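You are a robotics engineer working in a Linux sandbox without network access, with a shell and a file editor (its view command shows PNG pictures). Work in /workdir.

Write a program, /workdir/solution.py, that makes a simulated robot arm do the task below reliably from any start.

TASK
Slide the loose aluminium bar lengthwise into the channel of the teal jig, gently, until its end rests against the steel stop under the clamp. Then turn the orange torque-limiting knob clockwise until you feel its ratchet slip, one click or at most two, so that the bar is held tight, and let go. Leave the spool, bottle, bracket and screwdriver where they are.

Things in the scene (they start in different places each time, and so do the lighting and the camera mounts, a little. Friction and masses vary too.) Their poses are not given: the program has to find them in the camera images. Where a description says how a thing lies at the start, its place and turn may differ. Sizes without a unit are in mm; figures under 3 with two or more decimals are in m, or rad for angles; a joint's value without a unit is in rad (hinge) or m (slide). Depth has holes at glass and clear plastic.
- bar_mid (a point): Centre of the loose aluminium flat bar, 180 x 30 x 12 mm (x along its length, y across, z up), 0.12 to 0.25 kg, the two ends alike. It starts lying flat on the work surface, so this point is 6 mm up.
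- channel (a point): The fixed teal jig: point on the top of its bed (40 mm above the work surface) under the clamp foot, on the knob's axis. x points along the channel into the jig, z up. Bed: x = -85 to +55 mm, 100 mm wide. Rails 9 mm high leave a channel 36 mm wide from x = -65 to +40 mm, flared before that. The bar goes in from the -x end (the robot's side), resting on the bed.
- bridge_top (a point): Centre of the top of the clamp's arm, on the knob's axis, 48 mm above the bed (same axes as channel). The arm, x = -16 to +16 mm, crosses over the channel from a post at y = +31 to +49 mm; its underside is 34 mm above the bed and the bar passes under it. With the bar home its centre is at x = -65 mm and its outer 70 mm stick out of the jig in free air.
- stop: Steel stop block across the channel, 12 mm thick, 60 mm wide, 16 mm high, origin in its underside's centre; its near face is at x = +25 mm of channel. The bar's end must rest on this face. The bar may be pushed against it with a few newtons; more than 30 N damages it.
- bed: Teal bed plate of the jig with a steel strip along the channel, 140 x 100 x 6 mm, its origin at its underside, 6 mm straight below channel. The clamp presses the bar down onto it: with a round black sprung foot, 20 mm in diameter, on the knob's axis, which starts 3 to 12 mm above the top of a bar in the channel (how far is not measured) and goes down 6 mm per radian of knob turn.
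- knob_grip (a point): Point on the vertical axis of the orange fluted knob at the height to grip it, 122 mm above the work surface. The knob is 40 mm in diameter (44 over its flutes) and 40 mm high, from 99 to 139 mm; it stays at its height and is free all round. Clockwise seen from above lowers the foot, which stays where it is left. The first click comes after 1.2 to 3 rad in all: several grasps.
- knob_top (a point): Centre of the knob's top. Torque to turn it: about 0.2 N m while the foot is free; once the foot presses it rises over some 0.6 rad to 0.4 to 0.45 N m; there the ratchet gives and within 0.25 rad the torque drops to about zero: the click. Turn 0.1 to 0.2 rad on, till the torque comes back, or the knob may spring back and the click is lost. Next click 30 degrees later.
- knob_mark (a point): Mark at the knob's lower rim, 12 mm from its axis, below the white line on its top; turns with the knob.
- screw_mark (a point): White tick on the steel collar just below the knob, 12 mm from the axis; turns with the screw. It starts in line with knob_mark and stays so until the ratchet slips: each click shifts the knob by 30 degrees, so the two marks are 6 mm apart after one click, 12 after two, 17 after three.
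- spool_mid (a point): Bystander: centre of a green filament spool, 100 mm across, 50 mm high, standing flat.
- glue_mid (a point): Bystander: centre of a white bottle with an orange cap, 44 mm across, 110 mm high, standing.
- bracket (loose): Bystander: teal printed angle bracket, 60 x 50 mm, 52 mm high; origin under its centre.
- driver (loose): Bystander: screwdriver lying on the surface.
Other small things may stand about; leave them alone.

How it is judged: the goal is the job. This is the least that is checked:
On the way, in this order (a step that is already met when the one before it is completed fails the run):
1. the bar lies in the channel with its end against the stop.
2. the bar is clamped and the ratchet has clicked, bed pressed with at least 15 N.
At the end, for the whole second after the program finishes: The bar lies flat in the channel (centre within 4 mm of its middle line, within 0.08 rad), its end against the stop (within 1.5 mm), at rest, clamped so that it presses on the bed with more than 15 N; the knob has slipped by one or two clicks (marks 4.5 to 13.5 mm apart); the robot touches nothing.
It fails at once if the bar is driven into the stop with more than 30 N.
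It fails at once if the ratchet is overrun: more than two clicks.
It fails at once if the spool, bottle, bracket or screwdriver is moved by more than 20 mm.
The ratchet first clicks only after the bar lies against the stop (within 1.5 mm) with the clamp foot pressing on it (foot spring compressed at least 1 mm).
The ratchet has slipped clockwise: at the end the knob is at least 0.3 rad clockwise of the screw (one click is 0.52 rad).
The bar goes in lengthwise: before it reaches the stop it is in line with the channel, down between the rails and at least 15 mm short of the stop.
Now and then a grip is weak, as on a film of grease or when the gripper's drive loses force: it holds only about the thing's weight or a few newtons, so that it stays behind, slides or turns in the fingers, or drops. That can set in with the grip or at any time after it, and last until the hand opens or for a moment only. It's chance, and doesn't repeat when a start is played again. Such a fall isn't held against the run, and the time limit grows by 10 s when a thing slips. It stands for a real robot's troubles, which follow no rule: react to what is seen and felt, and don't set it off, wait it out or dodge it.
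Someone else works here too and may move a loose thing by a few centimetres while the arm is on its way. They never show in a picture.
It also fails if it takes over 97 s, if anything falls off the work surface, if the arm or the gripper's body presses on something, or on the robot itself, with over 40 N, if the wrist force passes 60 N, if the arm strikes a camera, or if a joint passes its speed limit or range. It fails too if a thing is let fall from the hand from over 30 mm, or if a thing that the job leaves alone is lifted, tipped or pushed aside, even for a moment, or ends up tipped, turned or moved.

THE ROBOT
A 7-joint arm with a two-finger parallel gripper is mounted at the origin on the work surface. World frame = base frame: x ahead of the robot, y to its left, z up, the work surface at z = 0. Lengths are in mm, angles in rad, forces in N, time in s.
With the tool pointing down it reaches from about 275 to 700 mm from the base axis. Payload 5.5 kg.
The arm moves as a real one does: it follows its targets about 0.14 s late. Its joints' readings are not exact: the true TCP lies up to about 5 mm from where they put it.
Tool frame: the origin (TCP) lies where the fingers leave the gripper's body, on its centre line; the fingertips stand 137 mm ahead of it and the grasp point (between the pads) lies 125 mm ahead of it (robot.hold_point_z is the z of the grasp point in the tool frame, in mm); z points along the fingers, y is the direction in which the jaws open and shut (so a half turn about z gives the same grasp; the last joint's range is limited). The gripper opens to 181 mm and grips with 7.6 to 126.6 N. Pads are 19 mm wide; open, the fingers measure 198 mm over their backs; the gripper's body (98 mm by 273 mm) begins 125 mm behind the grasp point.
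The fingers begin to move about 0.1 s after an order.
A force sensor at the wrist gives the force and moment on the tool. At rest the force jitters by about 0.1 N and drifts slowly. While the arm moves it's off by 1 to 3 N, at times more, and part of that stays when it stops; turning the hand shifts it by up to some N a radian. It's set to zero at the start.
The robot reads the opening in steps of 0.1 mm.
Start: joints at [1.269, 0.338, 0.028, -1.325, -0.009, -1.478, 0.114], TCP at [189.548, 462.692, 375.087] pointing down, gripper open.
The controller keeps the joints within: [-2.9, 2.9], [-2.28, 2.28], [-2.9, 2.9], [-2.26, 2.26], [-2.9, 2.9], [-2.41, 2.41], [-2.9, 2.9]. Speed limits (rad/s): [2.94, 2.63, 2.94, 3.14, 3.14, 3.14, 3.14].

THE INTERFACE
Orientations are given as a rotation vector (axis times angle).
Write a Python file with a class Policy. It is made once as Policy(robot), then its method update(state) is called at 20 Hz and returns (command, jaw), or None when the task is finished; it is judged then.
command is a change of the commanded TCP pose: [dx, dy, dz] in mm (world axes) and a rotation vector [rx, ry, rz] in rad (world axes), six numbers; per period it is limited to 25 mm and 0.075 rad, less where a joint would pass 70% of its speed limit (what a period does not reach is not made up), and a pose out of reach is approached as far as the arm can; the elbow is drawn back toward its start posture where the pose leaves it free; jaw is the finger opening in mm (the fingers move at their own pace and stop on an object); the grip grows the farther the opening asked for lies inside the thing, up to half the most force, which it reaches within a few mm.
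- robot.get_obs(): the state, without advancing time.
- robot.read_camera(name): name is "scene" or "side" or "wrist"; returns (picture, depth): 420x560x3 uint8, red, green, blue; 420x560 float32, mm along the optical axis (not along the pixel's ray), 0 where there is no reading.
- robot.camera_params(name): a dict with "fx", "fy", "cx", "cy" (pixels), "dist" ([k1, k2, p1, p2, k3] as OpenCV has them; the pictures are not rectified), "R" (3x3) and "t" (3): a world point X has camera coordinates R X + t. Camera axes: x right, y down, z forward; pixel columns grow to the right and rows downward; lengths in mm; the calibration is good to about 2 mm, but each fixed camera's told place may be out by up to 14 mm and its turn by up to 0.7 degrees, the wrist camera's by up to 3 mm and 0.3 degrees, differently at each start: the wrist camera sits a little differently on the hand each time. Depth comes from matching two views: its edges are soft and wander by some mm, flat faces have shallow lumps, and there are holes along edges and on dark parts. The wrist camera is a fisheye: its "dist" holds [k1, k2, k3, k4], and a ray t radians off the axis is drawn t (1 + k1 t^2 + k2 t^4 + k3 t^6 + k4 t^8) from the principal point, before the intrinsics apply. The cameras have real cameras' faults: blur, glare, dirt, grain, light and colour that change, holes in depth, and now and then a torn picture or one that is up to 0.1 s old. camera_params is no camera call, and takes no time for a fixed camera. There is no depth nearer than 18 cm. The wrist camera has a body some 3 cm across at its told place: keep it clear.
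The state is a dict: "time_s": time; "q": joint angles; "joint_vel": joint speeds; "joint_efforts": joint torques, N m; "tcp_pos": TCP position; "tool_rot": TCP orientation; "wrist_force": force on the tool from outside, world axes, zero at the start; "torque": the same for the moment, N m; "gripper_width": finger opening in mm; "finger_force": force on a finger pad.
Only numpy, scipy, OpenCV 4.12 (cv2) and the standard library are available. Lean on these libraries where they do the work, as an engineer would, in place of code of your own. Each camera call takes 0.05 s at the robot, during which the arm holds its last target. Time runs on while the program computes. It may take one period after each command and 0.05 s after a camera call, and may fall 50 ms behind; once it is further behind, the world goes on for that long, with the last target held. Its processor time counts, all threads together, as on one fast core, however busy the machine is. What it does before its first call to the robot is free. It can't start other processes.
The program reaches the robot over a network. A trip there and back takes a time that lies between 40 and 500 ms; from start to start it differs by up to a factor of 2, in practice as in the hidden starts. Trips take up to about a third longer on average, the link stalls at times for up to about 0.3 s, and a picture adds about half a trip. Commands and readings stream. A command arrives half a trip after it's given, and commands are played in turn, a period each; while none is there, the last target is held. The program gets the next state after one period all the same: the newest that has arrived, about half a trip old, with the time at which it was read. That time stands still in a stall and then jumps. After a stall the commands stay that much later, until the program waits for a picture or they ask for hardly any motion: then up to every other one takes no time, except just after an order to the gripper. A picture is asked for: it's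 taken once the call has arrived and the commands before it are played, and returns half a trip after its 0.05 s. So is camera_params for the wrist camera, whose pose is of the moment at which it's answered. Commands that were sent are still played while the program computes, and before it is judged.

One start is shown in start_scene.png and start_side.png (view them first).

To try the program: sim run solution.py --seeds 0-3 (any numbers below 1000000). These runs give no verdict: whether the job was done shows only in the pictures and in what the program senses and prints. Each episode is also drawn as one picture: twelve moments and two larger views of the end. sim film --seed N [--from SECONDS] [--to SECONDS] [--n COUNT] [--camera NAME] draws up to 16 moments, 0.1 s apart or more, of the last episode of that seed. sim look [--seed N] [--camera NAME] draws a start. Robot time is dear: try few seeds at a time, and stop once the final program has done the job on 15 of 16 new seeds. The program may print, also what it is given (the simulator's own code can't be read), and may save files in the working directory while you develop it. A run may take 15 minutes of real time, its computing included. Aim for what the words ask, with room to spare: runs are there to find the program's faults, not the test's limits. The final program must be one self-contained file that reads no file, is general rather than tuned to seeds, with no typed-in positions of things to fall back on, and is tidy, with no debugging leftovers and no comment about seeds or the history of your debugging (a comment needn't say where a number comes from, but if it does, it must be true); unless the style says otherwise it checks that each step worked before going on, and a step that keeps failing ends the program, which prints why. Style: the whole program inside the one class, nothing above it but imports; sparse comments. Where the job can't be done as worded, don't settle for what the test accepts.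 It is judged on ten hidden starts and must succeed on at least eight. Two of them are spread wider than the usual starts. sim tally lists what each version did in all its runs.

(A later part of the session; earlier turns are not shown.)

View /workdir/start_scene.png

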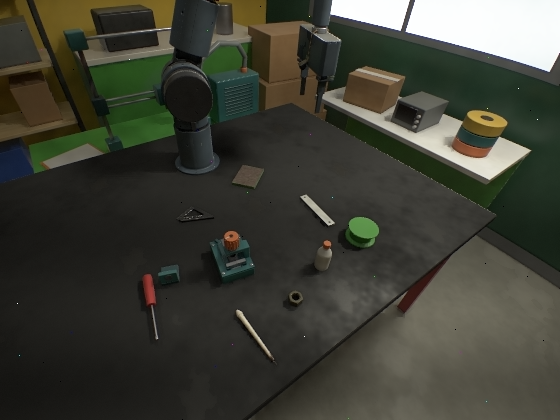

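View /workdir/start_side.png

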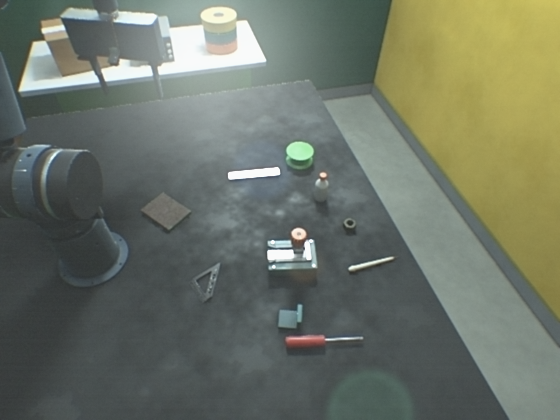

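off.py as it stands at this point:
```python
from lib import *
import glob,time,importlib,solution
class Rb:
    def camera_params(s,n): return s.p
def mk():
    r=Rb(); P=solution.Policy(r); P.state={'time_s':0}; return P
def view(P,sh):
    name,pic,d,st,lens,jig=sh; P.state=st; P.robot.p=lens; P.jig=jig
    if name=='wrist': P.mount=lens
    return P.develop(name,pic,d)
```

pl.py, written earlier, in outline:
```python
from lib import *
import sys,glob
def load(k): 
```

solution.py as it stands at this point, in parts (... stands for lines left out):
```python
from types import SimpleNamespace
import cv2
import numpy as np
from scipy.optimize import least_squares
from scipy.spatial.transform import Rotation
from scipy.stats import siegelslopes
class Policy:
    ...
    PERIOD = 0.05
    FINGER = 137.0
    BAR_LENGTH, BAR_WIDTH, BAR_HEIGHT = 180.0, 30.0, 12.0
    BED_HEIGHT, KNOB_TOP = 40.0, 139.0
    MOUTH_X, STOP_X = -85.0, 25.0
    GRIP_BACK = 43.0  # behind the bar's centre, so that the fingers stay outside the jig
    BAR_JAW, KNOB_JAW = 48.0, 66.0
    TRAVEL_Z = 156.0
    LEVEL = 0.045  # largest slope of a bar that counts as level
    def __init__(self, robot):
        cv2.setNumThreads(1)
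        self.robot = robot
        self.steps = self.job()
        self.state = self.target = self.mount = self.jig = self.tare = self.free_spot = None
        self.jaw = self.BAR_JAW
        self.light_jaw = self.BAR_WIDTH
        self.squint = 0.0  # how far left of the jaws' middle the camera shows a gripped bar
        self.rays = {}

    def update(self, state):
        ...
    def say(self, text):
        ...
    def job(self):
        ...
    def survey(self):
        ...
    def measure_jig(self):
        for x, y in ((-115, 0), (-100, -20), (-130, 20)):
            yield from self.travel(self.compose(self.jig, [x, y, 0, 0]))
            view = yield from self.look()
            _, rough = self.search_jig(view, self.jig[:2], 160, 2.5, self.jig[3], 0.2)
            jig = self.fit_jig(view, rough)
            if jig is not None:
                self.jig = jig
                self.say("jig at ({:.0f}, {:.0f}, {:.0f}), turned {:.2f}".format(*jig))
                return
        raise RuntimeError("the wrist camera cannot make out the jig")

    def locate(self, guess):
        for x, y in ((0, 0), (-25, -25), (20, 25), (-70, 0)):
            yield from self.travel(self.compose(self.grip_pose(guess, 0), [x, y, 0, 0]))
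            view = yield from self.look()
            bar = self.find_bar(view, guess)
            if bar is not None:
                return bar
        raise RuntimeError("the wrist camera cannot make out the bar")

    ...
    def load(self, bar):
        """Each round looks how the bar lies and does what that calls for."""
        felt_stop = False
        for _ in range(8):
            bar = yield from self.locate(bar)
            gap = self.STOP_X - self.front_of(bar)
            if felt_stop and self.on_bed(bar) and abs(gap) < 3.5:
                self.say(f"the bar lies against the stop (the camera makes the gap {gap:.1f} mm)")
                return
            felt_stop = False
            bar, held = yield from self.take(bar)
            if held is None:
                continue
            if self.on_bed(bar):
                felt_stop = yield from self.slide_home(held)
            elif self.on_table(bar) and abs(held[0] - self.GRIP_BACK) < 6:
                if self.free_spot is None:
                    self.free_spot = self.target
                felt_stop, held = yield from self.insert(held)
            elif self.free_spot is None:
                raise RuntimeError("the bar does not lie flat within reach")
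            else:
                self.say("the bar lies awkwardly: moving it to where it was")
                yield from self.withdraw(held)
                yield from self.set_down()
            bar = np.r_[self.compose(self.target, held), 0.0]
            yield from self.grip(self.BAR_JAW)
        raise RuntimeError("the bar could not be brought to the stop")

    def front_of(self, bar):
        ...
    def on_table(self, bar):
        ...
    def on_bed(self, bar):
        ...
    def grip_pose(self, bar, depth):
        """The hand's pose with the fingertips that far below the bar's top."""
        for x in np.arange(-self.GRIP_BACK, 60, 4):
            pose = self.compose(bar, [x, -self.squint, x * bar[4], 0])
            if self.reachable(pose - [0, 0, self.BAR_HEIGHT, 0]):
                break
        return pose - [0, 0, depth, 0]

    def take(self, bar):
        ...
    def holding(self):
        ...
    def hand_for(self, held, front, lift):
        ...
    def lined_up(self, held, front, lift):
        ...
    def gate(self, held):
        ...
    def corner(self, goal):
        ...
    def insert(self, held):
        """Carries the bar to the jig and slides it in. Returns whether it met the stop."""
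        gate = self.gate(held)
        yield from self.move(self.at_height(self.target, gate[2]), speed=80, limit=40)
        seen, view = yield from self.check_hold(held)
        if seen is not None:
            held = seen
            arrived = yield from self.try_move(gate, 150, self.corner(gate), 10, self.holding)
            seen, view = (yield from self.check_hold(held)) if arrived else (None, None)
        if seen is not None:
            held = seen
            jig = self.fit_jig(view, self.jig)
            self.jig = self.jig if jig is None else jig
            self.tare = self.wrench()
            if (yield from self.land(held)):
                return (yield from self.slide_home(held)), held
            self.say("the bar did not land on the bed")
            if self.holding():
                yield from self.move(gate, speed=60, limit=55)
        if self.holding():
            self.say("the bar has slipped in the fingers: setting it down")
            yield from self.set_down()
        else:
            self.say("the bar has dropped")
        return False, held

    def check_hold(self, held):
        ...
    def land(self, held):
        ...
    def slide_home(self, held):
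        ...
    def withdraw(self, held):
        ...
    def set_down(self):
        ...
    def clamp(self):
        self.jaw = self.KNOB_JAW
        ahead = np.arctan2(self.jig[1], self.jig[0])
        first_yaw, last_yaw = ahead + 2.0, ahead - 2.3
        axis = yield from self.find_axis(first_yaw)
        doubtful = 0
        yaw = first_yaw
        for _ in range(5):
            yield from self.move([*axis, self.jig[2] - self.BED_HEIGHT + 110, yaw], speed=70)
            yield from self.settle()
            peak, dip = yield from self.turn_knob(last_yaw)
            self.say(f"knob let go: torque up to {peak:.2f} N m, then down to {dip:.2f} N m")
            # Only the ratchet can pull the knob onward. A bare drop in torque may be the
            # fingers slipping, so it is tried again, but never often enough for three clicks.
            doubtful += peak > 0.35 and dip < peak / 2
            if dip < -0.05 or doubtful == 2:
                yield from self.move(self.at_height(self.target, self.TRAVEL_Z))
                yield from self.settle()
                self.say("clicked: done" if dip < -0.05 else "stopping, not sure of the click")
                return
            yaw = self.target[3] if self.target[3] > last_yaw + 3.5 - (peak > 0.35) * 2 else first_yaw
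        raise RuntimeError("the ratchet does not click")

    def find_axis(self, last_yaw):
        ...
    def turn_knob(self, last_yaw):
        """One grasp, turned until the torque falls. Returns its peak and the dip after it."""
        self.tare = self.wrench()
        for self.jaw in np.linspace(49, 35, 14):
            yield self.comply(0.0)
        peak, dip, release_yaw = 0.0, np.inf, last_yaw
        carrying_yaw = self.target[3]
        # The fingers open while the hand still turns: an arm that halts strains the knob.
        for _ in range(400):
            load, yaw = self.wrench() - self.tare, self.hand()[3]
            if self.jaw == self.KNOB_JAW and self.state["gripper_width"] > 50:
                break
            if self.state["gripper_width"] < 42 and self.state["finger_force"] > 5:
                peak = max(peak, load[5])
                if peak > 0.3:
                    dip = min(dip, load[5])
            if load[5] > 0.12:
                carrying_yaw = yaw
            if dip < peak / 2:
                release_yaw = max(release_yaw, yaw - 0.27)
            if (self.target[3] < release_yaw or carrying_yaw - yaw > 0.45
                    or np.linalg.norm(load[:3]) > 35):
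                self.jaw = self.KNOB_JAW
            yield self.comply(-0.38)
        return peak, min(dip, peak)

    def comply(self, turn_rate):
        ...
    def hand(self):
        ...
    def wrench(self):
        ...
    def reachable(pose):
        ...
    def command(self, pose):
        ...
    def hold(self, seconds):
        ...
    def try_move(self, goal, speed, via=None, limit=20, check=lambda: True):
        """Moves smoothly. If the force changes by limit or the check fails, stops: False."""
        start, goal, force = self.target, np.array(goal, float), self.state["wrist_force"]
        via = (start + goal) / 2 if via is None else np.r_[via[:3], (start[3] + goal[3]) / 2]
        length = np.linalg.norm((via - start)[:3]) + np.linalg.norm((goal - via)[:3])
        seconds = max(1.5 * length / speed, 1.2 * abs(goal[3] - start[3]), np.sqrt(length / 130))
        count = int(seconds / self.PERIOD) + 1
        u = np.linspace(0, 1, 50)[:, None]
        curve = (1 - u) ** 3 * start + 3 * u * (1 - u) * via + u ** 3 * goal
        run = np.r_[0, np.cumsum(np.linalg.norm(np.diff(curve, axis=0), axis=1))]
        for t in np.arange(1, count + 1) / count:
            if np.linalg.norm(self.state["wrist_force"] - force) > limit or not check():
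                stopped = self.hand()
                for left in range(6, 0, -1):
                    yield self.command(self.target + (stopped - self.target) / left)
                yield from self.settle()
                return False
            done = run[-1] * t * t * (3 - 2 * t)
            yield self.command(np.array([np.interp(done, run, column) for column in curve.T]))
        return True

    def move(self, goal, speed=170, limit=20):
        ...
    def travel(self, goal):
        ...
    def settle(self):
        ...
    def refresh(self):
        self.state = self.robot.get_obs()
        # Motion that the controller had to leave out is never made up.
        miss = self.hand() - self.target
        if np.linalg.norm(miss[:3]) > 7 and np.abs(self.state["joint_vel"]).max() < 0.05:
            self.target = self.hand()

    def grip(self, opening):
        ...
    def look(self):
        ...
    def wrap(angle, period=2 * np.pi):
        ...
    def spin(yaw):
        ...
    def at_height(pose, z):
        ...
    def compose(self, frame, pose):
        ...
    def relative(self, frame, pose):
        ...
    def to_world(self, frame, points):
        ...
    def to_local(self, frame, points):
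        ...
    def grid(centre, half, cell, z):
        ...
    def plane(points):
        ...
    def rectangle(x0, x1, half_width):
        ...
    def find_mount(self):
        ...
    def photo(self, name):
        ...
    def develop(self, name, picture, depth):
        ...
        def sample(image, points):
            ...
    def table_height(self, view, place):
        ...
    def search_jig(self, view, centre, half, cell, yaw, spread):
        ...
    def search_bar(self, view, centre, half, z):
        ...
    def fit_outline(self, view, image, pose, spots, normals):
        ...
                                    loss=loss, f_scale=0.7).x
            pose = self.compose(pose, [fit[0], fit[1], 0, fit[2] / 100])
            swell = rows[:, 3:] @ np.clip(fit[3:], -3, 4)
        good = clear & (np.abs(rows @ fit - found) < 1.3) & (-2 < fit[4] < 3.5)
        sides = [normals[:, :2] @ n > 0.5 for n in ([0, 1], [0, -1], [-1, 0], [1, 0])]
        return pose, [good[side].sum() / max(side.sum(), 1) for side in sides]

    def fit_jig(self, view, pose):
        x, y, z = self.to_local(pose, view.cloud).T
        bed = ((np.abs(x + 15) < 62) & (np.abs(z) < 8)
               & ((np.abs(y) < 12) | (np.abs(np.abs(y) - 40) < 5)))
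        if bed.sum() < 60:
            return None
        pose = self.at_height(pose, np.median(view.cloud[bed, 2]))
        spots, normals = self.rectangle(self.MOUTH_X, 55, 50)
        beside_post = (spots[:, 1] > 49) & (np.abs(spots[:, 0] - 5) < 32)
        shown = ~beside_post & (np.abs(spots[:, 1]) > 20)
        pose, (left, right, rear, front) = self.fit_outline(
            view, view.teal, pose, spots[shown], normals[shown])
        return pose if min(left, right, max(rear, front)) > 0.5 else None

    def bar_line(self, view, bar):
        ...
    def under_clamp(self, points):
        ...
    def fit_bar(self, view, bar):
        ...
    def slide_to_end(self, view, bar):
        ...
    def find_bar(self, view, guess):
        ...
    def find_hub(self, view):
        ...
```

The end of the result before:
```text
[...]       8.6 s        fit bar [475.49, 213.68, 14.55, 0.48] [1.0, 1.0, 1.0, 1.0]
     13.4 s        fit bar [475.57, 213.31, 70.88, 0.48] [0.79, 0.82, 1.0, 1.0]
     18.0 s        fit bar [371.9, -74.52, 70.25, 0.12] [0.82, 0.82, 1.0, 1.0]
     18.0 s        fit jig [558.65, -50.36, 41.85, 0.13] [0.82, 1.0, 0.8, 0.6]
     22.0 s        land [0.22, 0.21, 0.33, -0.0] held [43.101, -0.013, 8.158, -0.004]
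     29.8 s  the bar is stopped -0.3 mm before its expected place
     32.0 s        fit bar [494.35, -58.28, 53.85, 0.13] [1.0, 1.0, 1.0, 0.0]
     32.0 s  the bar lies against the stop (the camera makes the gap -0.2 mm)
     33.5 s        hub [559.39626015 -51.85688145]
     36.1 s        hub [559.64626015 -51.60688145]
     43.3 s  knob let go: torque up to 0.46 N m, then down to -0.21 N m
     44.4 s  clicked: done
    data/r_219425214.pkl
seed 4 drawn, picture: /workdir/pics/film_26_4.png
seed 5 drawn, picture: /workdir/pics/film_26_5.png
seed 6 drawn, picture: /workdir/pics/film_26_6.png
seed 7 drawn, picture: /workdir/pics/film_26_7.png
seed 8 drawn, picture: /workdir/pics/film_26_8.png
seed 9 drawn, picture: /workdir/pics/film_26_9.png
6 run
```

```bash
cd /workdir; cat > t2.py <<'E'
from off import *
for f in sorted(glob.glob('data/r_*.pkl'))[1:]:
    log,sh,said=pickle.load(open(f,'rb')); t=[a for a,b in said if 'lies against' in b][0]
    s=[x for x in sh if abs(x[3]['time_s']-t)<.01][0]; P=mk(); v=view(P,s)
    g=np.r_[P.compose(P.jig,[-65,0,12,0]),0]; b=P.find_bar(v,g); g1=25-P.front_of(b)
    j=P.fit_jig(v,P.jig); P.jig=j; b=P.find_bar(v,g); print('%.2f %.2f'%(g1,25-P.front_of(b)),P.relative(j,b))
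E
python3 t2.py
cat > fault.py <<'E'

Dev=Policy
class Policy(Dev):
    t0=None; phase=None; cnt=0
    def mark(s,p):
        if p==FAULT[0] and s.phase is None: s.phase=p
    def insert(s,h): s.mark('lift'); return (yield from super().insert(h))
    def corner(s,g): s.mark('carry'); return super().corner(g)
    def land(s,h): s.mark('land'); return (yield from super().land(h))
    def slide_home(s,h): s.mark('slide'); return (yield from super().slide_home(h))
    def update(s,st):
        if st['torque'][2]>0.34 and s.jaw==35: s.mark('knob')
        if s.phase=='knob' and s.cnt<30 and s.jaw==35: st=dict(st,finger_force=63.,gripper_width=39.6)
        o=super().update(st)
        if s.phase and o is not None:
            s.cnt+=1
            if s.cnt==FAULT[1]+1: s.say('>>> FAULT %s'%(FAULT,))
            if s.cnt>FAULT[1]+2 and s.jaw in (48,66): s.cnt=10**6
            if FAULT[1]<s.cnt<=FAULT[1]+FAULT[2]: o=(o[0],FAULT[3])
        return o
E
cat > gof.sh <<'E'
(cat solution.py dev_tail.py; echo "FAULT=$2"; cat fault.py) > dev_$1.py; sim run dev_$1.py --seeds $1 > of_$1.txt; grep -v "line True.*slope -\?0.0[01]" of_$1.txt
E
sh gof.sh 10 "('carry',25,2,30.4)" > a1 & sh gof.sh 11 "('land',22,8,34)" > a2 & sh gof.sh 12 "('slide',22,400,31)" > a3 & sh gof.sh 13 "('knob',0,5,41)" > a4; wait; cat a1 a2 a3 a4
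```

```text
1.45 0.22 [-65.225   2.292  12.      0.003]
-0.43 -1.35 [-63.642   0.429  12.      0.012]
1.51 1.20 [-66.198   2.444  12.      0.007]
-0.51 -0.32 [-64.675  -0.455  12.     -0.004]
1.50 0.58 [-65.584   1.27   12.      0.004]
1.29 0.41 [-65.407   0.582  12.     -0.001]
1.19 0.03 [-65.034   1.362  12.      0.005]
-0.20 -0.97 [-64.029   1.526  12.      0.006]
2.74 0.89 [-65.892   1.909  12.     -0.002]
seed 10: ran (59.11 s, 1.27 s of it while the program computed)
  peaks (forces smoothed over 0.04 s; joint_speed as a share of its limit): {'wrist_N': 33.69, 'joint_speed': 0.37}
  printed:
      5.3 s        fit jig [591.49, -196.83, 41.89, -0.21] [1.0, 1.0, 1.0, 1.0]
      5.3 s  jig at (591, -197, 42), turned -0.21
      7.5 s        fit bar [447.49, 57.5, 12.76, 0.01] [1.0, 0.96, 1.0, 1.0]
      9.8 s        fit bar [448.56, 57.21, 12.62, 0.0] [1.0, 1.0, 1.0, 1.0]
     14.6 s        fit bar [449.12, 59.0, 69.88, -0.02] [0.79, 0.93, 1.0, 1.0]
     15.8 s  >>> FAULT ('carry', 25, 2, 30.4)
     17.0 s  the bar has dropped
     19.1 s        fit bar [410.94, -89.94, 12.85, -0.17] [1.0, 1.0, 0.6, 1.0]
     21.2 s        fit bar [411.38, -90.0, 12.59, -0.17] [1.0, 1.0, 1.0, 1.0]
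     23.2 s  touched something on the way down
     26.4 s        fit bar [414.19, -90.37, 70.91, -0.17] [0.86, 0.93, 1.0, 1.0]
     27.8 s        fit bar [406.75, -157.66, 70.81, -0.22] [0.86, 0.93, 1.0, 1.0]
     27.8 s        fit jig [590.46, -196.64, 40.26, -0.22] [0.82, 1.0, 0.6, 0.7]
     32.5 s        land [0.14, 0.27, -1.52, -0.0] held [45.413, 2.791, 3.904, -0.005]
     41.1 s  the bar is stopped -1.2 mm before its expected place
     43.4 s        fit bar [526.23, -181.68, 52.26, -0.22] [1.0, 1.0, 1.0, 0.0]
     43.4 s  the bar lies against the stop (the camera makes the gap 0.9 mm)
     44.9 s        hub [ 591.46382827 -197.64416804]
     47.8 s        hub [ 589.71382827 -202.89416804]
     56.6 s  knob let go: torque up to 0.45 N m, then down to -0.22 N m
     57.8 s  clicked: done
    data/r_219519058.pkl
seed 10 drawn, picture: /workdir/pics/film_28_10.png
1 run
seed 11: ran (77.33 s, 1.79 s of it while the program computed)
  peaks (forces smoothed over 0.04 s; joint_speed as a share of its limit): {'wrist_N': 7.22, 'joint_speed': 0.37}
  printed:
      5.8 s        fit jig [642.85, -203.66, 43.69, -0.28] [1.0, 1.0, 1.0, 0.8]
      5.8 s  jig at (643, -204, 44), turned -0.28
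      8.2 s        fit bar [468.14, 148.02, 13.36, -0.58] [1.0, 0.96, 1.0, 1.0]
     10.2 s        fit bar [468.92, 148.01, 13.1, -0.58] [1.0, 1.0, 1.0, 1.0]
     15.1 s        fit bar [469.27, 147.08, 71.84, -0.58] [0.86, 0.93, 1.0, 1.0]
     18.9 s        fit bar [460.89, -150.19, 71.61, -0.27] [0.82, 0.93, 1.0, 1.0]
     18.9 s        fit jig [641.27, -202.73, 40.45, -0.29] [0.82, 1.0, 0.5, 0.5]
     20.0 s  >>> FAULT ('land', 22, 8, 34)
     21.0 s        land [-8.25, 0.03, 8.13, -0.0] held [43.425, -0.476, 8.27, 0.008]
     21.0 s  the bar did not land on the bed
     21.0 s  the bar has dropped
     23.2 s        line True dz -25.0 slope 0.269
     23.2 s        line True dz -0.1 slope 0.272
     23.2 s        fit bar [498.25, -163.59, 35.87, -0.28] [1.0, 1.0, 1.0, 1.0]
     25.0 s        line True dz -0.1 slope 0.267
     25.0 s        line True dz 0.0 slope 0.267
     25.0 s        fit bar [498.39, -162.82, 35.8, -0.28] [1.0, 1.0, 1.0, 1.0]
     28.1 s  the bar lies awkwardly: moving it to where it was
     36.9 s        fit bar [471.5, 143.99, 13.42, -0.59] [1.0, 1.0, 1.0, 1.0]
     38.8 s        fit bar [471.42, 145.07, 13.2, -0.59] [1.0, 1.0, 1.0, 1.0]
     43.6 s        fit bar [472.13, 144.4, 71.52, -0.58] [0.86, 0.93, 1.0, 1.0]
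     47.4 s        fit bar [460.85, -149.61, 71.33, -0.28] [0.86, 0.93, 1.0, 1.0]
     47.4 s        fit jig [642.01, -202.96, 40.45, -0.29] [0.82, 1.0, 1.0, 0.5]
     51.4 s        land [0.13, 0.29, 0.04, -0.0] held [43.445, -0.6, 8.241, 0.004]
     59.1 s  the bar is stopped -0.1 mm before its expected place
     61.3 s        fit bar [577.56, -184.62, 52.45, -0.29] [1.0, 1.0, 1.0, 0.0]
     61.3 s  the bar lies against the stop (the camera makes the gap 2.0 mm)
     62.8 s        hub [ 642.26459766 -202.95839164]
     65.8 s        hub [ 646.01459766 -205.45839164]
     74.9 s  knob let go: torque up to 0.45 N m, then down to -0.22 N m
     75.9 s  clicked: done
    data/r_219535549.pkl
seed 11 drawn, picture: /workdir/pics/film_27_11.png
1 run
seed 12: ran (91.45 s, 1.92 s of it while the program computed)
  peaks (forces smoothed over 0.04 s; joint_speed as a share of its limit): {'wrist_N': 19.72, 'joint_speed': 0.37}
  printed:
      4.5 s        fit jig [524.73, -5.81, 44.5, -0.2] [1.0, 1.0, 1.0, 1.0]
      4.5 s  jig at (525, -6, 45), turned -0.20
      6.6 s        fit bar [535.35, 212.88, 16.26, -0.34] [1.0, 1.0, 1.0, 1.0]
      8.8 s        fit bar [535.36, 212.38, 16.06, -0.34] [1.0, 1.0, 1.0, 1.0]
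     13.5 s        fit bar [536.51, 213.31, 72.42, -0.35] [0.82, 0.86, 1.0, 1.0]
     17.8 s        fit bar [339.37, 33.14, 72.8, -0.21] [0.79, 0.86, 1.0, 1.0]
     17.8 s        fit jig [524.01, -5.74, 43.01, -0.2] [0.82, 1.0, 0.8, 0.6]
     21.8 s        land [0.16, 0.3, -0.13, -0.0] held [43.82, 1.046, 9.309, -0.007]
     23.0 s  >>> FAULT ('slide', 22, 400, 31)
     32.8 s  the bar stayed behind
     34.9 s        line True dz 9.3 slope 0.324
     34.9 s        line True dz 0.7 slope 0.342
     34.9 s        fit bar [503.58, -1.12, 77.81, -0.2] [1.0, 1.0, 0.0, 0.0]
     34.9 s        line True dz 30.7 slope 0.320
     34.9 s        fit bar [401.52, 19.32, 42.7, -0.2] [1.0, 1.0, 1.0, 0.8]
     37.5 s        line True dz -0.0 slope 0.330
     37.5 s        line True dz 0.3 slope 0.329
     37.5 s        fit bar [402.52, 18.47, 43.48, -0.2] [1.0, 1.0, 1.0, 0.0]
     40.6 s  the bar lies awkwardly: moving it to where it was
     49.1 s        fit bar [539.21, 211.98, 16.57, -0.35] [1.0, 1.0, 1.0, 1.0]
     51.0 s        fit bar [540.05, 212.03, 16.34, -0.35] [1.0, 1.0, 1.0, 1.0]
     55.7 s        fit bar [539.92, 212.1, 70.62, -0.35] [0.82, 0.93, 1.0, 1.0]
     60.0 s        fit bar [338.22, 32.95, 70.74, -0.2] [0.82, 0.86, 1.0, 1.0]
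     60.0 s        fit jig [524.28, -6.04, 43.02, -0.21] [0.82, 1.0, 0.9, 0.8]
     64.1 s        land [0.15, 0.32, 0.32, -0.0] held [43.061, 1.227, 8.024, -0.001]
     71.9 s  the bar is stopped -0.3 mm before its expected place
     74.0 s        fit bar [459.42, 7.58, 55.02, -0.21] [1.0, 1.0, 1.0, 0.0]
     74.0 s  the bar lies against the stop (the camera makes the gap 1.3 mm)
     75.5 s        hub [523.78487174  -5.28974645]
     78.8 s        hub [523.53487174  -7.28974645]
     89.0 s  knob let go: torque up to 0.45 N m, then down to -0.21 N m
     90.0 s  clicked: done
    data/r_219556072.pkl
seed 12 drawn, picture: /workdir/pics/film_30_12.png
1 run
seed 13: ran (49.16 s, 1.42 s of it while the program computed)
  peaks (forces smoothed over 0.04 s; joint_speed as a share of its limit): {'wrist_N': 15.23, 'joint_speed': 0.37}; upsets: ['bar was moved 32 mm at 3.0 s']
  printed:
      5.2 s        fit jig [606.3, -185.17, 45.26, -0.16] [1.0, 1.0, 1.0, 1.0]
      5.2 s  jig at (606, -185, 45), turned -0.16
      8.1 s        fit bar [469.48, 227.45, 16.24, -0.24] [1.0, 0.96, 1.0, 1.0]
     10.4 s        fit bar [468.82, 227.7, 15.69, -0.24] [1.0, 1.0, 1.0, 1.0]
     15.4 s        fit bar [469.12, 227.23, 73.09, -0.24] [0.71, 0.86, 1.0, 1.0]
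     19.9 s        fit bar [419.74, -154.49, 72.7, -0.16] [0.71, 0.86, 1.0, 1.0]
     19.9 s        fit jig [603.16, -184.91, 43.43, -0.16] [0.82, 1.0, 0.7, 0.5]
     24.5 s        land [0.47, 0.27, -0.27, -0.0] held [43.472, -0.421, 8.132, -0.001]
     33.4 s  the bar is stopped -1.6 mm before its expected place
     35.6 s        fit bar [539.93, -174.95, 55.43, -0.15] [1.0, 1.0, 1.0, 0.0]
     35.6 s  the bar lies against the stop (the camera makes the gap -1.0 mm)
     37.1 s        hub [ 604.91279527 -185.65698826]
     40.1 s        hub [ 605.66279527 -184.40698826]
     45.6 s  >>> FAULT ('knob', 0, 5, 41)
     46.7 s  knob let go: torque up to 0.38 N m, then down to -0.06 N m
     47.7 s  clicked: done
    data/r_219505544.pkl
seed 13 drawn, picture: /workdir/pics/film_29_13.png
1 run
```

```bash
cd /workdir; python3 - <<'E'
from pl import *
log,sh,said=load('data/r_219505544.pkl')
for l in log:
    if 45.4<l[0]['time_s']<46.8: print('%.2f'%l[0]['time_s'],l[4],l[0]['gripper_width'],l[2],l[3][3].round(3))
log,sh,said=load('data/r_219519058.pkl')
S=[s for s in sh if 18<s[3]['time_s']<22]
from off import *
T=[]
for s in S:
    P=mk(); v=view(P,s); g=P.grid([400,-90],120,.5,6.); im=cv2.cvtColor(v.sample(v.grey,g).astype(np.uint8),cv2.COLOR_GRAY2BGR)
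    H=np.zeros_like(im); c=hcol(v.cloud[:,2:3],-4,16)[:,0]
    for x,k in zip(v.cloud,c):
        i,j=int((x[1]+210)*2),int((x[0]-280)*2)
        if 0<=i<480 and 0<=j<480: H[i:i+3,j:j+3]=k
    T.append(np.hstack([im,H]))
cv2.imwrite('m.png',np.vstack(T))
E
```

View /workdir/m.png

```text
45.42 [-0.526  0.901 -0.669  0.287  0.4    0.317] 39.284 35.0 0.583
45.48 [-0.422  0.484 -0.213  0.258  0.37   0.32 ] 39.284 35.0 0.564
45.52 [-0.143 -0.356 -1.775  0.031  0.254  0.328] 39.284 35.0 0.545
45.56 [-0.051 -0.721 -1.949 -0.032  0.204  0.34 ] 39.284 35.0 0.532
45.62 [-0.142 -0.189 -1.194 -0.029  0.219  0.341] 39.6 35.0 0.507
45.67 [ 0.122 -0.459 -1.294 -0.05   0.216  0.341] 39.6 35.0 0.491
45.73 [-0.016 -0.677 -1.15  -0.076  0.21   0.358] 39.6 35.0 0.469
45.77 [ 0.075 -0.96  -1.249 -0.095  0.214  0.357] 39.6 35.0 0.45
45.82 [-0.133 -0.747 -0.774 -0.102  0.216  0.37 ] 39.6 35.0 0.434
45.87 [ 0.274 -0.171 -0.009  0.     0.003 -0.001] 39.6 35.0 0.414
45.92 [ 0.402  0.233  0.246  0.011  0.006 -0.006] 39.6 35.0 0.395
45.98 [ 0.055 -0.191 -0.039  0.01   0.013 -0.006] 39.6 35.0 0.373
46.02 [ 0.034  0.092  0.012  0.011  0.009 -0.006] 39.6 35.0 0.354
46.08 [ 0.428 -0.08  -0.169  0.003  0.015 -0.01 ] 39.6 35.0 0.335
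46.12 [ 1.246 -0.817  0.096 -0.225 -0.189 -0.052] 39.6 35.0 0.316
46.17 [ 0.792 -0.482 -0.642 -0.115 -0.108  0.144] 39.6 35.0 0.297
46.23 [ 0.652 -0.607 -0.258 -0.157 -0.083  0.236] 39.6 35.0 0.278
46.27 [ 0.678 -0.605 -0.404 -0.184 -0.074  0.306] 39.6 35.0 0.26
46.33 [ 0.417 -0.428 -0.705 -0.226 -0.078  0.36 ] 39.6 35.0 0.241
46.38 [ 0.806 -0.66  -0.446 -0.259 -0.072  0.379] 39.6 66.0 0.222
46.42 [ 0.813 -0.185 -0.248 -0.276 -0.064  0.366] 39.284 66.0 0.203
46.47 [ 0.418 -0.698  0.105 -0.291 -0.066  0.375] 39.284 66.0 0.187
46.52 [ 0.713 -0.619 -0.49  -0.309 -0.062  0.378] 39.284 66.0 0.165
46.58 [ 0.766 -0.251 -0.659 -0.332 -0.064  0.391] 39.284 66.0 0.146
46.62 [ 0.44   0.657 -0.068  0.006  0.025 -0.015] 42.943999999999996 66.0 0.126
46.67 [ 0.082  0.159 -0.088  0.007  0.013 -0.005] 49.653999999999996 66.0 0.11
46.73 [ 0.267  0.386 -0.312  0.007  0.011 -0.003] 61.12199999999999 66.0 0.084
46.78 [ 0.715  0.051  0.203  0.007  0.008 -0.015] 64.294 66.0 0.065
```

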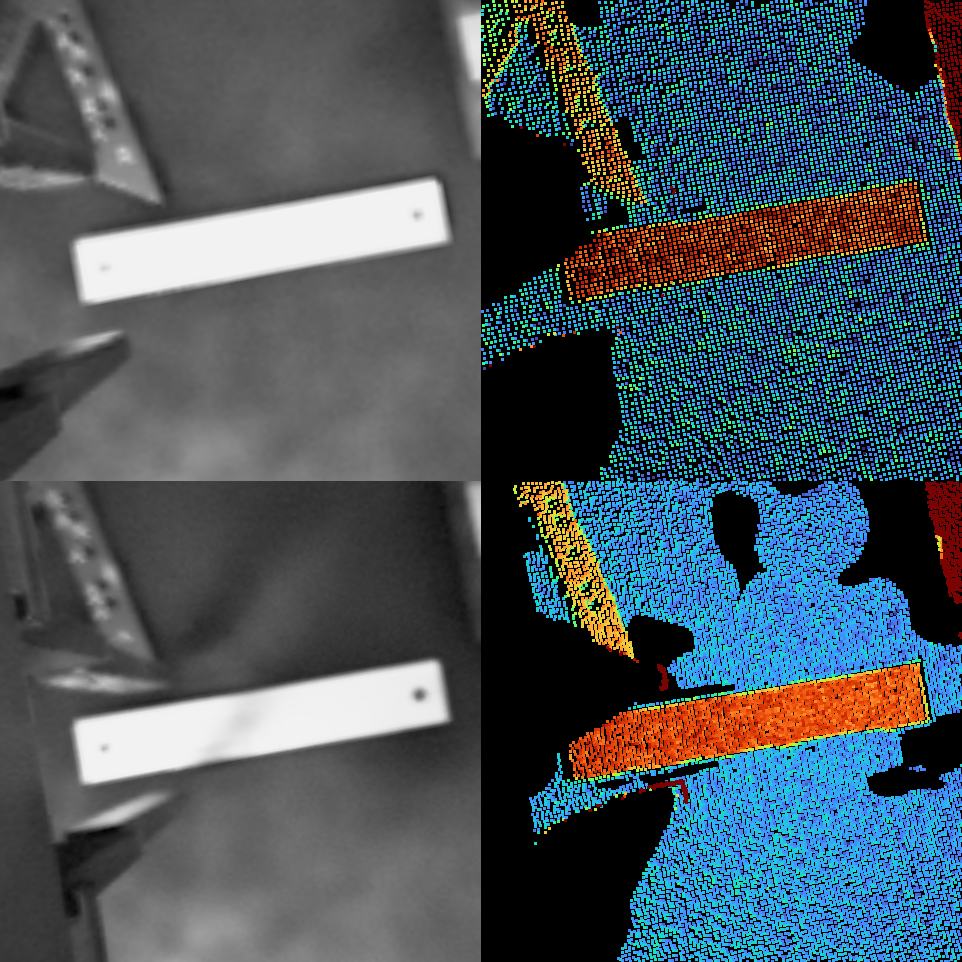

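```bash
cd /workdir; python3 - <<'E'
s=open('/workdir/solution.py').read()
def rep(a,b,n=1):
    global s
    assert s.count(a)==n,(a,s.count(a))
    s=s.replace(a,b)
rep("""        for x in np.arange(-self.GRIP_BACK, 60, 4):
            pose = self.compose(bar, [x, -self.squint, x * bar[4], 0])
            if self.reachable(pose - [0, 0, self.BAR_HEIGHT, 0]):
                break
        return pose - [0, 0, depth, 0]
""","""        places = [self.compose(bar, [x, -self.squint, x * bar[4], 0])
                  for x in np.arange(-self.GRIP_BACK, 60, 4)]
        return min(places, key=self.hindrance) - [0, 0, depth, 0]

    def hindrance(self, place):
        x, y, z = self.to_local(place, self.clutter).T
        under_fingers = (np.abs(x) < 13) & (np.abs(np.abs(y) - 29) < 7) & (z > -6.5)
        return not self.reachable(place - [0, 0, self.BAR_HEIGHT, 0]), under_fingers.sum() > 5
""")
rep("        self.rays = {}\n","        self.clutter = np.zeros((0, 3))\n        self.rays = {}\n")
rep("""            bar = self.find_bar(view, guess)
            if bar is not None:
                return bar
        raise""","""            if self.free_spot is not None:
                # A bar that was let go is judged against the jig and may lie among other things.
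                self.refit_jig(view, self.jig)
                self.clutter = view.cloud[(view.cloud[:, 2] > 3) & (view.cloud[:, 2] < 100)]
            bar = self.find_bar(view, guess)
            if bar is not None:
                return bar
        raise""")
rep("""            jig = self.fit_jig(view, rough)
            if jig is not None:
                self.jig = jig
""","""            if self.refit_jig(view, self.level_jig(view, rough)):
""")
rep("""            jig = self.fit_jig(view, self.jig)
            self.jig = self.jig if jig is None else jig
""","""            self.refit_jig(view, self.level_jig(view, self.jig))
""")
rep("""    def fit_jig(self, view, pose):
""","""    def level_jig(self, view, pose):
""")
rep("""        if bed.sum() < 60:
            return None
        pose = self.at_height(pose, np.median(view.cloud[bed, 2]))
""","""        return self.at_height(pose, np.median(view.cloud[bed, 2])) if bed.sum() > 60 else pose

    def refit_jig(self, view, pose):
        \"\"\"Updates the jig's pose if its outline is clear, and says whether it is.\"\"\"
""")
rep("""        return pose if min(left, right, max(rear, front)) > 0.5 else None

    def bar_line""","""        clear = min(left, right, max(rear, front)) > 0.55
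        if clear:
            self.jig = pose
        return clear

    def bar_line""")
rep("abs(gap) < 3.5","abs(gap) < 3")
rep("""            if dip < -0.05 or doubtful == 2:""","""            clicked = dip < -0.12
            if clicked or doubtful == 2:""")
rep('"clicked: done" if dip < -0.05','"clicked: done" if clicked')
rep("self.target[3] > last_yaw + 3.5 - (peak > 0.35) * 2 else","self.target[3] > last_yaw + 1 else")
rep("load[5] > 0.12","load[5] > 0.15")
rep("""        via = (start + goal) / 2 if via is None else np.r_[via[:3], (start[3] + goal[3]) / 2]
        length = np.linalg.norm((via - start)[:3]) + np.linalg.norm((goal - via)[:3])
        seconds = max(1.5 * length / speed, 1.2 * abs(goal[3] - start[3]), np.sqrt(length / 130))
        count = int(seconds / self.PERIOD) + 1
        u = np.linspace(0, 1, 50)[:, None]
        curve = (1 - u) ** 3 * start + 3 * u * (1 - u) * via + u ** 3 * goal
        run = np.r_[0, np.cumsum(np.linalg.norm(np.diff(curve, axis=0), axis=1))]
""","""        via = (start + goal) / 2 if via is None else via
        u = np.linspace(0, 1, 50)[:, None]
        curve = ((1 - u) ** 3 * start + 3 * u * (1 - u) * via + u ** 3 * goal)[:, :3]
        run = np.r_[0, np.cumsum(np.linalg.norm(np.diff(curve, axis=0), axis=1))]
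        turn = goal[3] - start[3]
        seconds = max(1.5 * run[-1] / speed, 1.2 * abs(turn), np.sqrt(run[-1] / 130))
        count = int(seconds / self.PERIOD) + 1
""")
rep("""            done = run[-1] * t * t * (3 - 2 * t)
            yield self.command(np.array([np.interp(done, run, column) for column in curve.T]))
""","""            done = t * t * (3 - 2 * t)
            place = [np.interp(done * run[-1], run, column) for column in curve.T]
            yield self.command(np.r_[place, start[3] + done * turn])
""")
rep("""        if np.linalg.norm(miss[:3]) > 7 and np.abs(self.state["joint_vel"]).max() < 0.05:
""","""        astray = np.linalg.norm(miss[:3]) > 7 or abs(miss[3]) > 0.04
        if astray and np.abs(self.state["joint_vel"]).max() < 0.05:
""")
open('/workdir/solution.py','w').write(s)
E
cat > t2.py <<'E'
from off import *
for f in sorted(glob.glob('data/r_*.pkl'))[1:]:
    log,sh,said=pickle.load(open(f,'rb')); t=[a for a,b in said if 'lies against' in b][0]
    s=[x for x in sh if abs(x[3]['time_s']-t)<.01][0]; P=mk(); v=view(P,s)
    g=np.r_[P.compose(P.jig,[-65,0,12,0]),0]; b=P.find_bar(v,g); g1=25-P.front_of(b)
    ok=P.refit_jig(v,P.jig); b=P.find_bar(v,g); print(ok,'%.2f %.2f'%(g1,25-P.front_of(b)),P.relative(P.jig,b))
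E
python3 t2.py
sh gof.sh 10 "('carry',25,2,30.4)" > a1 & sh gof.sh 14 "('carry',20,400,29.85)" > a2 & sh gof.sh 15 "('slide',66,400,31)" > a3 & sh gof.sh 13 "('knob',0,5,41)" > a4; wait; cat a1 a2 a3 a4 | grep -v "  hub\|1.0, 1.0\]$"
```

```text
True 1.45 0.71 [-65.707   2.311  12.      0.002]
True -0.43 -0.97 [-64.021   0.406  12.      0.011]
True 1.51 1.17 [-66.172   2.437  12.      0.007]
True -0.51 -0.33 [-64.674  -0.485  12.     -0.003]
True 1.50 0.79 [-65.794   1.26   12.      0.004]
True 1.29 0.92 [-65.922   0.492  12.     -0.003]
True 1.19 0.38 [-65.379   1.389  12.      0.005]
True -0.20 -0.77 [-64.228   1.528  12.      0.005]
True 2.74 1.14 [-66.141   1.892  12.     -0.002]
True -0.96 -0.20 [-64.792   0.478  12.      0.015]
True 0.92 0.80 [-65.799   0.951  12.      0.004]
True 1.94 1.60 [-66.598   0.803  12.     -0.011]
True 1.37 0.58 [-65.577   0.407  12.     -0.002]
seed 10: ran (7.78 s, 1.94 s of it while the program computed)
  peaks (forces smoothed over 0.04 s; joint_speed as a share of its limit): {'wrist_N': 2.56, 'joint_speed': 0.27}
  printed:
    Traceback (most recent call last):
      File "/workdir/dev_10.py", line 738, in update
        try: o=super().update(st)
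               ~~~~~~~~~~~~~~^^^^
      File "/workdir/dev_10.py", line 42, in update
        return next(self.steps, None)
      File "/workdir/dev_10.py", line 54, in job
        yield from self.measure_jig()
      File "/workdir/dev_10.py", line 78, in measure_jig
        self.say("jig at ({:.0f}, {:.0f}, {:.0f}), turned {:.2f}".format(*jig))
                                                                          ^^^
    NameError: name 'jig' is not defined. Did you mean: 'self.jig'?
    Traceback (most recent call last):
      File "/workdir/dev_10.py", line 738, in update
        try: o=super().update(st)
               ~~~~~~~~~~~~~~^^^^
      File "/workdir/dev_10.py", line 42, in update
        return next(self.steps, None)
      File "/workdir/dev_10.py", line 54, in job
        yield from self.measure_jig()
      File "/workdir/dev_10.py", line 78, in measure_jig
        self.say("jig at ({:.0f}, {:.0f}, {:.0f}), turned {:.2f}".format(*jig))
                                                                          ^^^
    NameError: name 'jig' is not defined. Did you mean: 'self.jig'?
    
    data/r_219684106.pkl
seed 10 drawn, picture: /workdir/pics/film_34_10.png
1 run
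seed 14: ran (6.57 s, 1.32 s of it while the program computed)
  peaks (forces smoothed over 0.04 s; joint_speed as a share of its limit): {'wrist_N': 1.29, 'joint_speed': 0.25}
  printed:
    Traceback (most recent call last):
      File "/workdir/dev_14.py", line 738, in update
        try: o=super().update(st)
               ~~~~~~~~~~~~~~^^^^
      File "/workdir/dev_14.py", line 42, in update
        return next(self.steps, None)
      File "/workdir/dev_14.py", line 54, in job
        yield from self.measure_jig()
      File "/workdir/dev_14.py", line 78, in measure_jig
        self.say("jig at ({:.0f}, {:.0f}, {:.0f}), turned {:.2f}".format(*jig))
                                                                          ^^^
    NameError: name 'jig' is not defined. Did you mean: 'self.jig'?
      5.1 s        fit jig [565.66, -75.07, 42.58, 0.18] [0.91, 1.0, 0.9, 1.0]
    Traceback (most recent call last):
      File "/workdir/dev_14.py", line 738, in update
        try: o=super().update(st)
               ~~~~~~~~~~~~~~^^^^
      File "/workdir/dev_14.py", line 42, in update
        return next(self.steps, None)
      File "/workdir/dev_14.py", line 54, in job
        yield from self.measure_jig()
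      File "/workdir/dev_14.py", line 78, in measure_jig
        self.say("jig at ({:.0f}, {:.0f}, {:.0f}), turned {:.2f}".format(*jig))
                                                                          ^^^
    NameError: name 'jig' is not defined. Did you mean: 'self.jig'?
    
    data/r_219685523.pkl
seed 14 drawn, picture: /workdir/pics/film_32_14.png
1 run
seed 15: ran (6.72 s, 1.48 s of it while the program computed)
  peaks (forces smoothed over 0.04 s; joint_speed as a share of its limit): {'wrist_N': 3.19, 'joint_speed': 0.24}
  printed:
    Traceback (most recent call last):
      File "/workdir/dev_15.py", line 738, in update
        try: o=super().update(st)
               ~~~~~~~~~~~~~~^^^^
      File "/workdir/dev_15.py", line 42, in update
        return next(self.steps, None)
      File "/workdir/dev_15.py", line 54, in job
        yield from self.measure_jig()
      File "/workdir/dev_15.py", line 78, in measure_jig
        self.say("jig at ({:.0f}, {:.0f}, {:.0f}), turned {:.2f}".format(*jig))
                                                                          ^^^
    NameError: name 'jig' is not defined. Did you mean: 'self.jig'?
    Traceback (most recent call last):
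      File "/workdir/dev_15.py", line 738, in update
        try: o=super().update(st)
               ~~~~~~~~~~~~~~^^^^
      File "/workdir/dev_15.py", line 42, in update
        return next(self.steps, None)
      File "/workdir/dev_15.py", line 54, in job
        yield from self.measure_jig()
      File "/workdir/dev_15.py", line 78, in measure_jig
        self.say("jig at ({:.0f}, {:.0f}, {:.0f}), turned {:.2f}".format(*jig))
                                                                          ^^^
    NameError: name 'jig' is not defined. Did you mean: 'self.jig'?
    
    data/r_219687337.pkl
seed 15 drawn, picture: /workdir/pics/film_31_15.png
1 run
seed 13: ran (7.54 s, 1.96 s of it while the program computed)
  peaks (forces smoothed over 0.04 s; joint_speed as a share of its limit): {'wrist_N': 1.34, 'joint_speed': 0.26}; upsets: ['bar was moved 32 mm at 3.8 s']
  printed:
    Traceback (most recent call last):
      File "/workdir/dev_13.py", line 738, in update
        try: o=super().update(st)
               ~~~~~~~~~~~~~~^^^^
      File "/workdir/dev_13.py", line 42, in update
        return next(self.steps, None)
      File "/workdir/dev_13.py", line 54, in job
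        yield from self.measure_jig()
      File "/workdir/dev_13.py", line 78, in measure_jig
        self.say("jig at ({:.0f}, {:.0f}, {:.0f}), turned {:.2f}".format(*jig))
                                                                          ^^^
    NameError: name 'jig' is not defined. Did you mean: 'self.jig'?
    Traceback (most recent call last):
      File "/workdir/dev_13.py", line 738, in update
        try: o=super().update(st)
               ~~~~~~~~~~~~~~^^^^
      File "/workdir/dev_13.py", line 42, in update
        return next(self.steps, None)
      File "/workdir/dev_13.py", line 54, in job
        yield from self.measure_jig()
      File "/workdir/dev_13.py", line 78, in measure_jig
        self.say("jig at ({:.0f}, {:.0f}, {:.0f}), turned {:.2f}".format(*jig))
                                                                          ^^^
    NameError: name 'jig' is not defined. Did you mean: 'self.jig'?
    
    data/r_219684172.pkl
seed 13 drawn, picture: /workdir/pics/film_33_13.png
1 run
```

```bash
cd /workdir; sed -i 's/\.format(\*jig))/.format(*self.jig))/' solution.py; rm data/r_21968*.pkl; wc -l solution.py; python3 -m pyflakes solution.py 2>&1 | head -3
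sh gof.sh 10 "('carry',25,2,30.4)" > a1 & sh gof.sh 14 "('carry',20,400,29.85)" > a2 & sh gof.sh 15 "('slide',66,400,31)" > a3 & sh gof.sh 13 "('knob',0,5,41)" > a4; wait; cat a1 a2 a3 a4 | grep -v "  hub\|1.0, 1.0\]$"
```

```text
725 solution.py
seed 10: ran (72.75 s, 2.02 s of it while the program computed)
  peaks (forces smoothed over 0.04 s; joint_speed as a share of its limit): {'wrist_N': 53.31, 'joint_speed': 0.37}
  printed:
      5.8 s  jig at (592, -196, 43), turned -0.22
     16.4 s  >>> FAULT ('carry', 25, 2, 30.4)
     17.5 s  the bar has dropped
     19.7 s        fit jig [588.25, -195.27, 43.01, -0.22] [1.0, 0.95, 0.1, 0.4]
     23.8 s  touched something on the way down
     25.2 s  the bar lies awkwardly: moving it to where it was
     33.4 s        fit jig [588.67, -194.66, 43.01, -0.21] [0.91, 0.59, 0.8, 0.7]
     43.1 s        fit jig [591.47, -195.83, 40.05, -0.21] [0.91, 1.0, 0.7, 0.4]
     47.4 s        land [0.25, 0.28, 0.22, -0.0] held [43.652, 2.922, 8.463, -0.001]
     55.1 s  the bar is stopped -0.1 mm before its expected place
     57.3 s        fit bar [527.11, -181.47, 52.05, -0.21] [1.0, 1.0, 0.8, 0.0]
     57.3 s  the bar lies against the stop (the camera makes the gap 0.3 mm)
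     70.3 s  knob let go: torque up to 0.46 N m, then down to -0.22 N m
     71.4 s  clicked: done
    data/r_219783172.pkl
seed 10 drawn, picture: /workdir/pics/film_36_10.png
1 run
seed 14: ran (108.21 s, 2.33 s of it while the program computed)
  peaks (forces smoothed over 0.04 s; joint_speed as a share of its limit): {'wrist_N': 13.71, 'joint_speed': 0.37}
  printed:
      5.4 s  jig at (565, -75, 43), turned 0.17
     15.5 s  >>> FAULT ('carry', 20, 400, 29.85)
     20.6 s        line True dz -21.6 slope -0.466
     20.6 s        fit bar [376.96, -108.0, 49.32, 0.18] [0.92, 0.85, 0.4, 1.0]
     21.1 s        line True dz -22.2 slope -0.476
     21.1 s        fit bar [375.54, -107.99, 48.96, 0.17] [0.96, 0.85, 0.4, 1.0]
     21.1 s  the bar has slipped in the fingers: setting it down
     31.8 s        fit jig [569.76, -70.18, 42.5, 0.18] [0.45, 0.59, 0.6, 0.1]
     38.5 s        line True dz -4.4 slope -0.090
     38.5 s        fit bar [620.29, 230.25, 66.24, 0.57] [0.75, 0.89, 0.6, 1.0]
     39.0 s        line True dz -4.4 slope -0.089
     39.0 s        fit bar [620.5, 230.0, 66.34, 0.57] [0.75, 0.89, 0.6, 1.0]
     39.0 s  the bar has slipped in the fingers: setting it down
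     43.6 s        fit jig [563.42, -74.89, 42.5, 0.19] [0.27, 0.41, 0.4, 0.6]
     56.2 s        line True dz -14.4 slope -0.272
     56.2 s        fit bar [378.47, -107.17, 55.8, 0.16] [0.81, 0.85, 0.0, 1.0]
     56.8 s        line True dz -14.3 slope -0.271
     56.8 s        fit bar [378.57, -107.47, 56.89, 0.16] [0.85, 0.81, 0.2, 1.0]
     56.8 s  the bar has slipped in the fingers: setting it down
     67.3 s        fit jig [567.2, -71.39, 42.5, 0.15] [0.36, 0.45, 0.4, 0.4]
     79.7 s        fit jig [566.1, -74.5, 41.22, 0.17] [0.82, 0.95, 0.8, 0.5]
     83.9 s        land [0.24, 0.21, 0.33, -0.0] held [43.828, 0.342, 8.06, 0.0]
     91.1 s  the bar is stopped 0.8 mm before its expected place
     93.3 s        fit jig [563.91, -74.79, 41.22, 0.17] [1.0, 1.0, 0.9, 0.9]
     93.3 s        fit bar [499.1, -85.5, 53.22, 0.18] [1.0, 1.0, 1.0, 0.0]
     93.3 s  the bar lies against the stop (the camera makes the gap 0.7 mm)
    105.6 s  knob let go: torque up to 0.44 N m, then down to -0.24 N m
    106.8 s  clicked: done
    data/r_219821428.pkl
seed 14 drawn, picture: /workdir/pics/film_38_14.png
1 run
seed 15: ran (68.96 s, 1.47 s of it while the program computed)
  peaks (forces smoothed over 0.04 s; joint_speed as a share of its limit): {'wrist_N': 10.36, 'joint_speed': 0.37}
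  printed:
      5.0 s  jig at (578, -118, 44), turned -0.28
     13.8 s  the bar has dropped
     15.8 s        fit jig [577.2, -117.43, 44.43, -0.28] [0.91, 0.45, 0.7, 0.9]
     25.5 s        line True dz -0.4 slope -0.021
     25.5 s        fit jig [577.22, -118.39, 41.96, -0.28] [0.82, 1.0, 0.9, 0.5]
     29.4 s        land [0.31, 0.35, 0.7, -0.0] held [44.183, 2.808, 8.229, -0.024]
     32.8 s  >>> FAULT ('slide', 66, 400, 31)
     40.4 s  the bar stayed behind
     42.6 s        fit bar [500.16, -94.88, 53.96, -0.28] [1.0, 1.0, 1.0, 0.0]
     44.5 s        fit bar [501.74, -95.18, 53.96, -0.28] [1.0, 1.0, 1.0, 0.0]
     52.3 s  the bar is stopped -0.3 mm before its expected place
     54.4 s        fit bar [512.64, -98.54, 53.96, -0.29] [1.0, 1.0, 1.0, 0.0]
     54.4 s  the bar lies against the stop (the camera makes the gap 1.1 mm)
     66.6 s  knob let go: torque up to 0.45 N m, then down to -0.23 N m
     67.6 s  clicked: done
    data/r_219781969.pkl
seed 15 drawn, picture: /workdir/pics/film_35_15.png
1 run
seed 13: ran (54.26 s, 1.52 s of it while the program computed)
  peaks (forces smoothed over 0.04 s; joint_speed as a share of its limit): {'wrist_N': 36.88, 'joint_speed': 0.37}; upsets: ['bar was moved 32 mm at 3.3 s']
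  printed:
      5.5 s  jig at (605, -185, 46), turned -0.16
     20.1 s        fit jig [603.27, -184.89, 43.42, -0.16] [0.82, 1.0, 0.7, 0.5]
     24.8 s        land [0.56, 0.26, -0.36, -0.0] held [43.325, -0.507, 8.124, -0.001]
     33.5 s  the bar is stopped -1.4 mm before its expected place
     35.8 s        fit bar [539.89, -174.73, 55.42, -0.14] [1.0, 1.0, 1.0, 0.0]
     35.8 s  the bar lies against the stop (the camera makes the gap -0.2 mm)
     45.8 s  >>> FAULT ('knob', 0, 5, 41)
     46.9 s  knob let go: torque up to 0.38 N m, then down to -0.06 N m
     49.2 s  knob let go: torque up to 0.42 N m, then down to 0.37 N m
     51.7 s  knob let go: torque up to 0.43 N m, then down to -0.03 N m
     52.9 s  stopping, not sure of the click
    data/r_219760726.pkl
seed 13 drawn, picture: /workdir/pics/film_37_13.png
1 run
```

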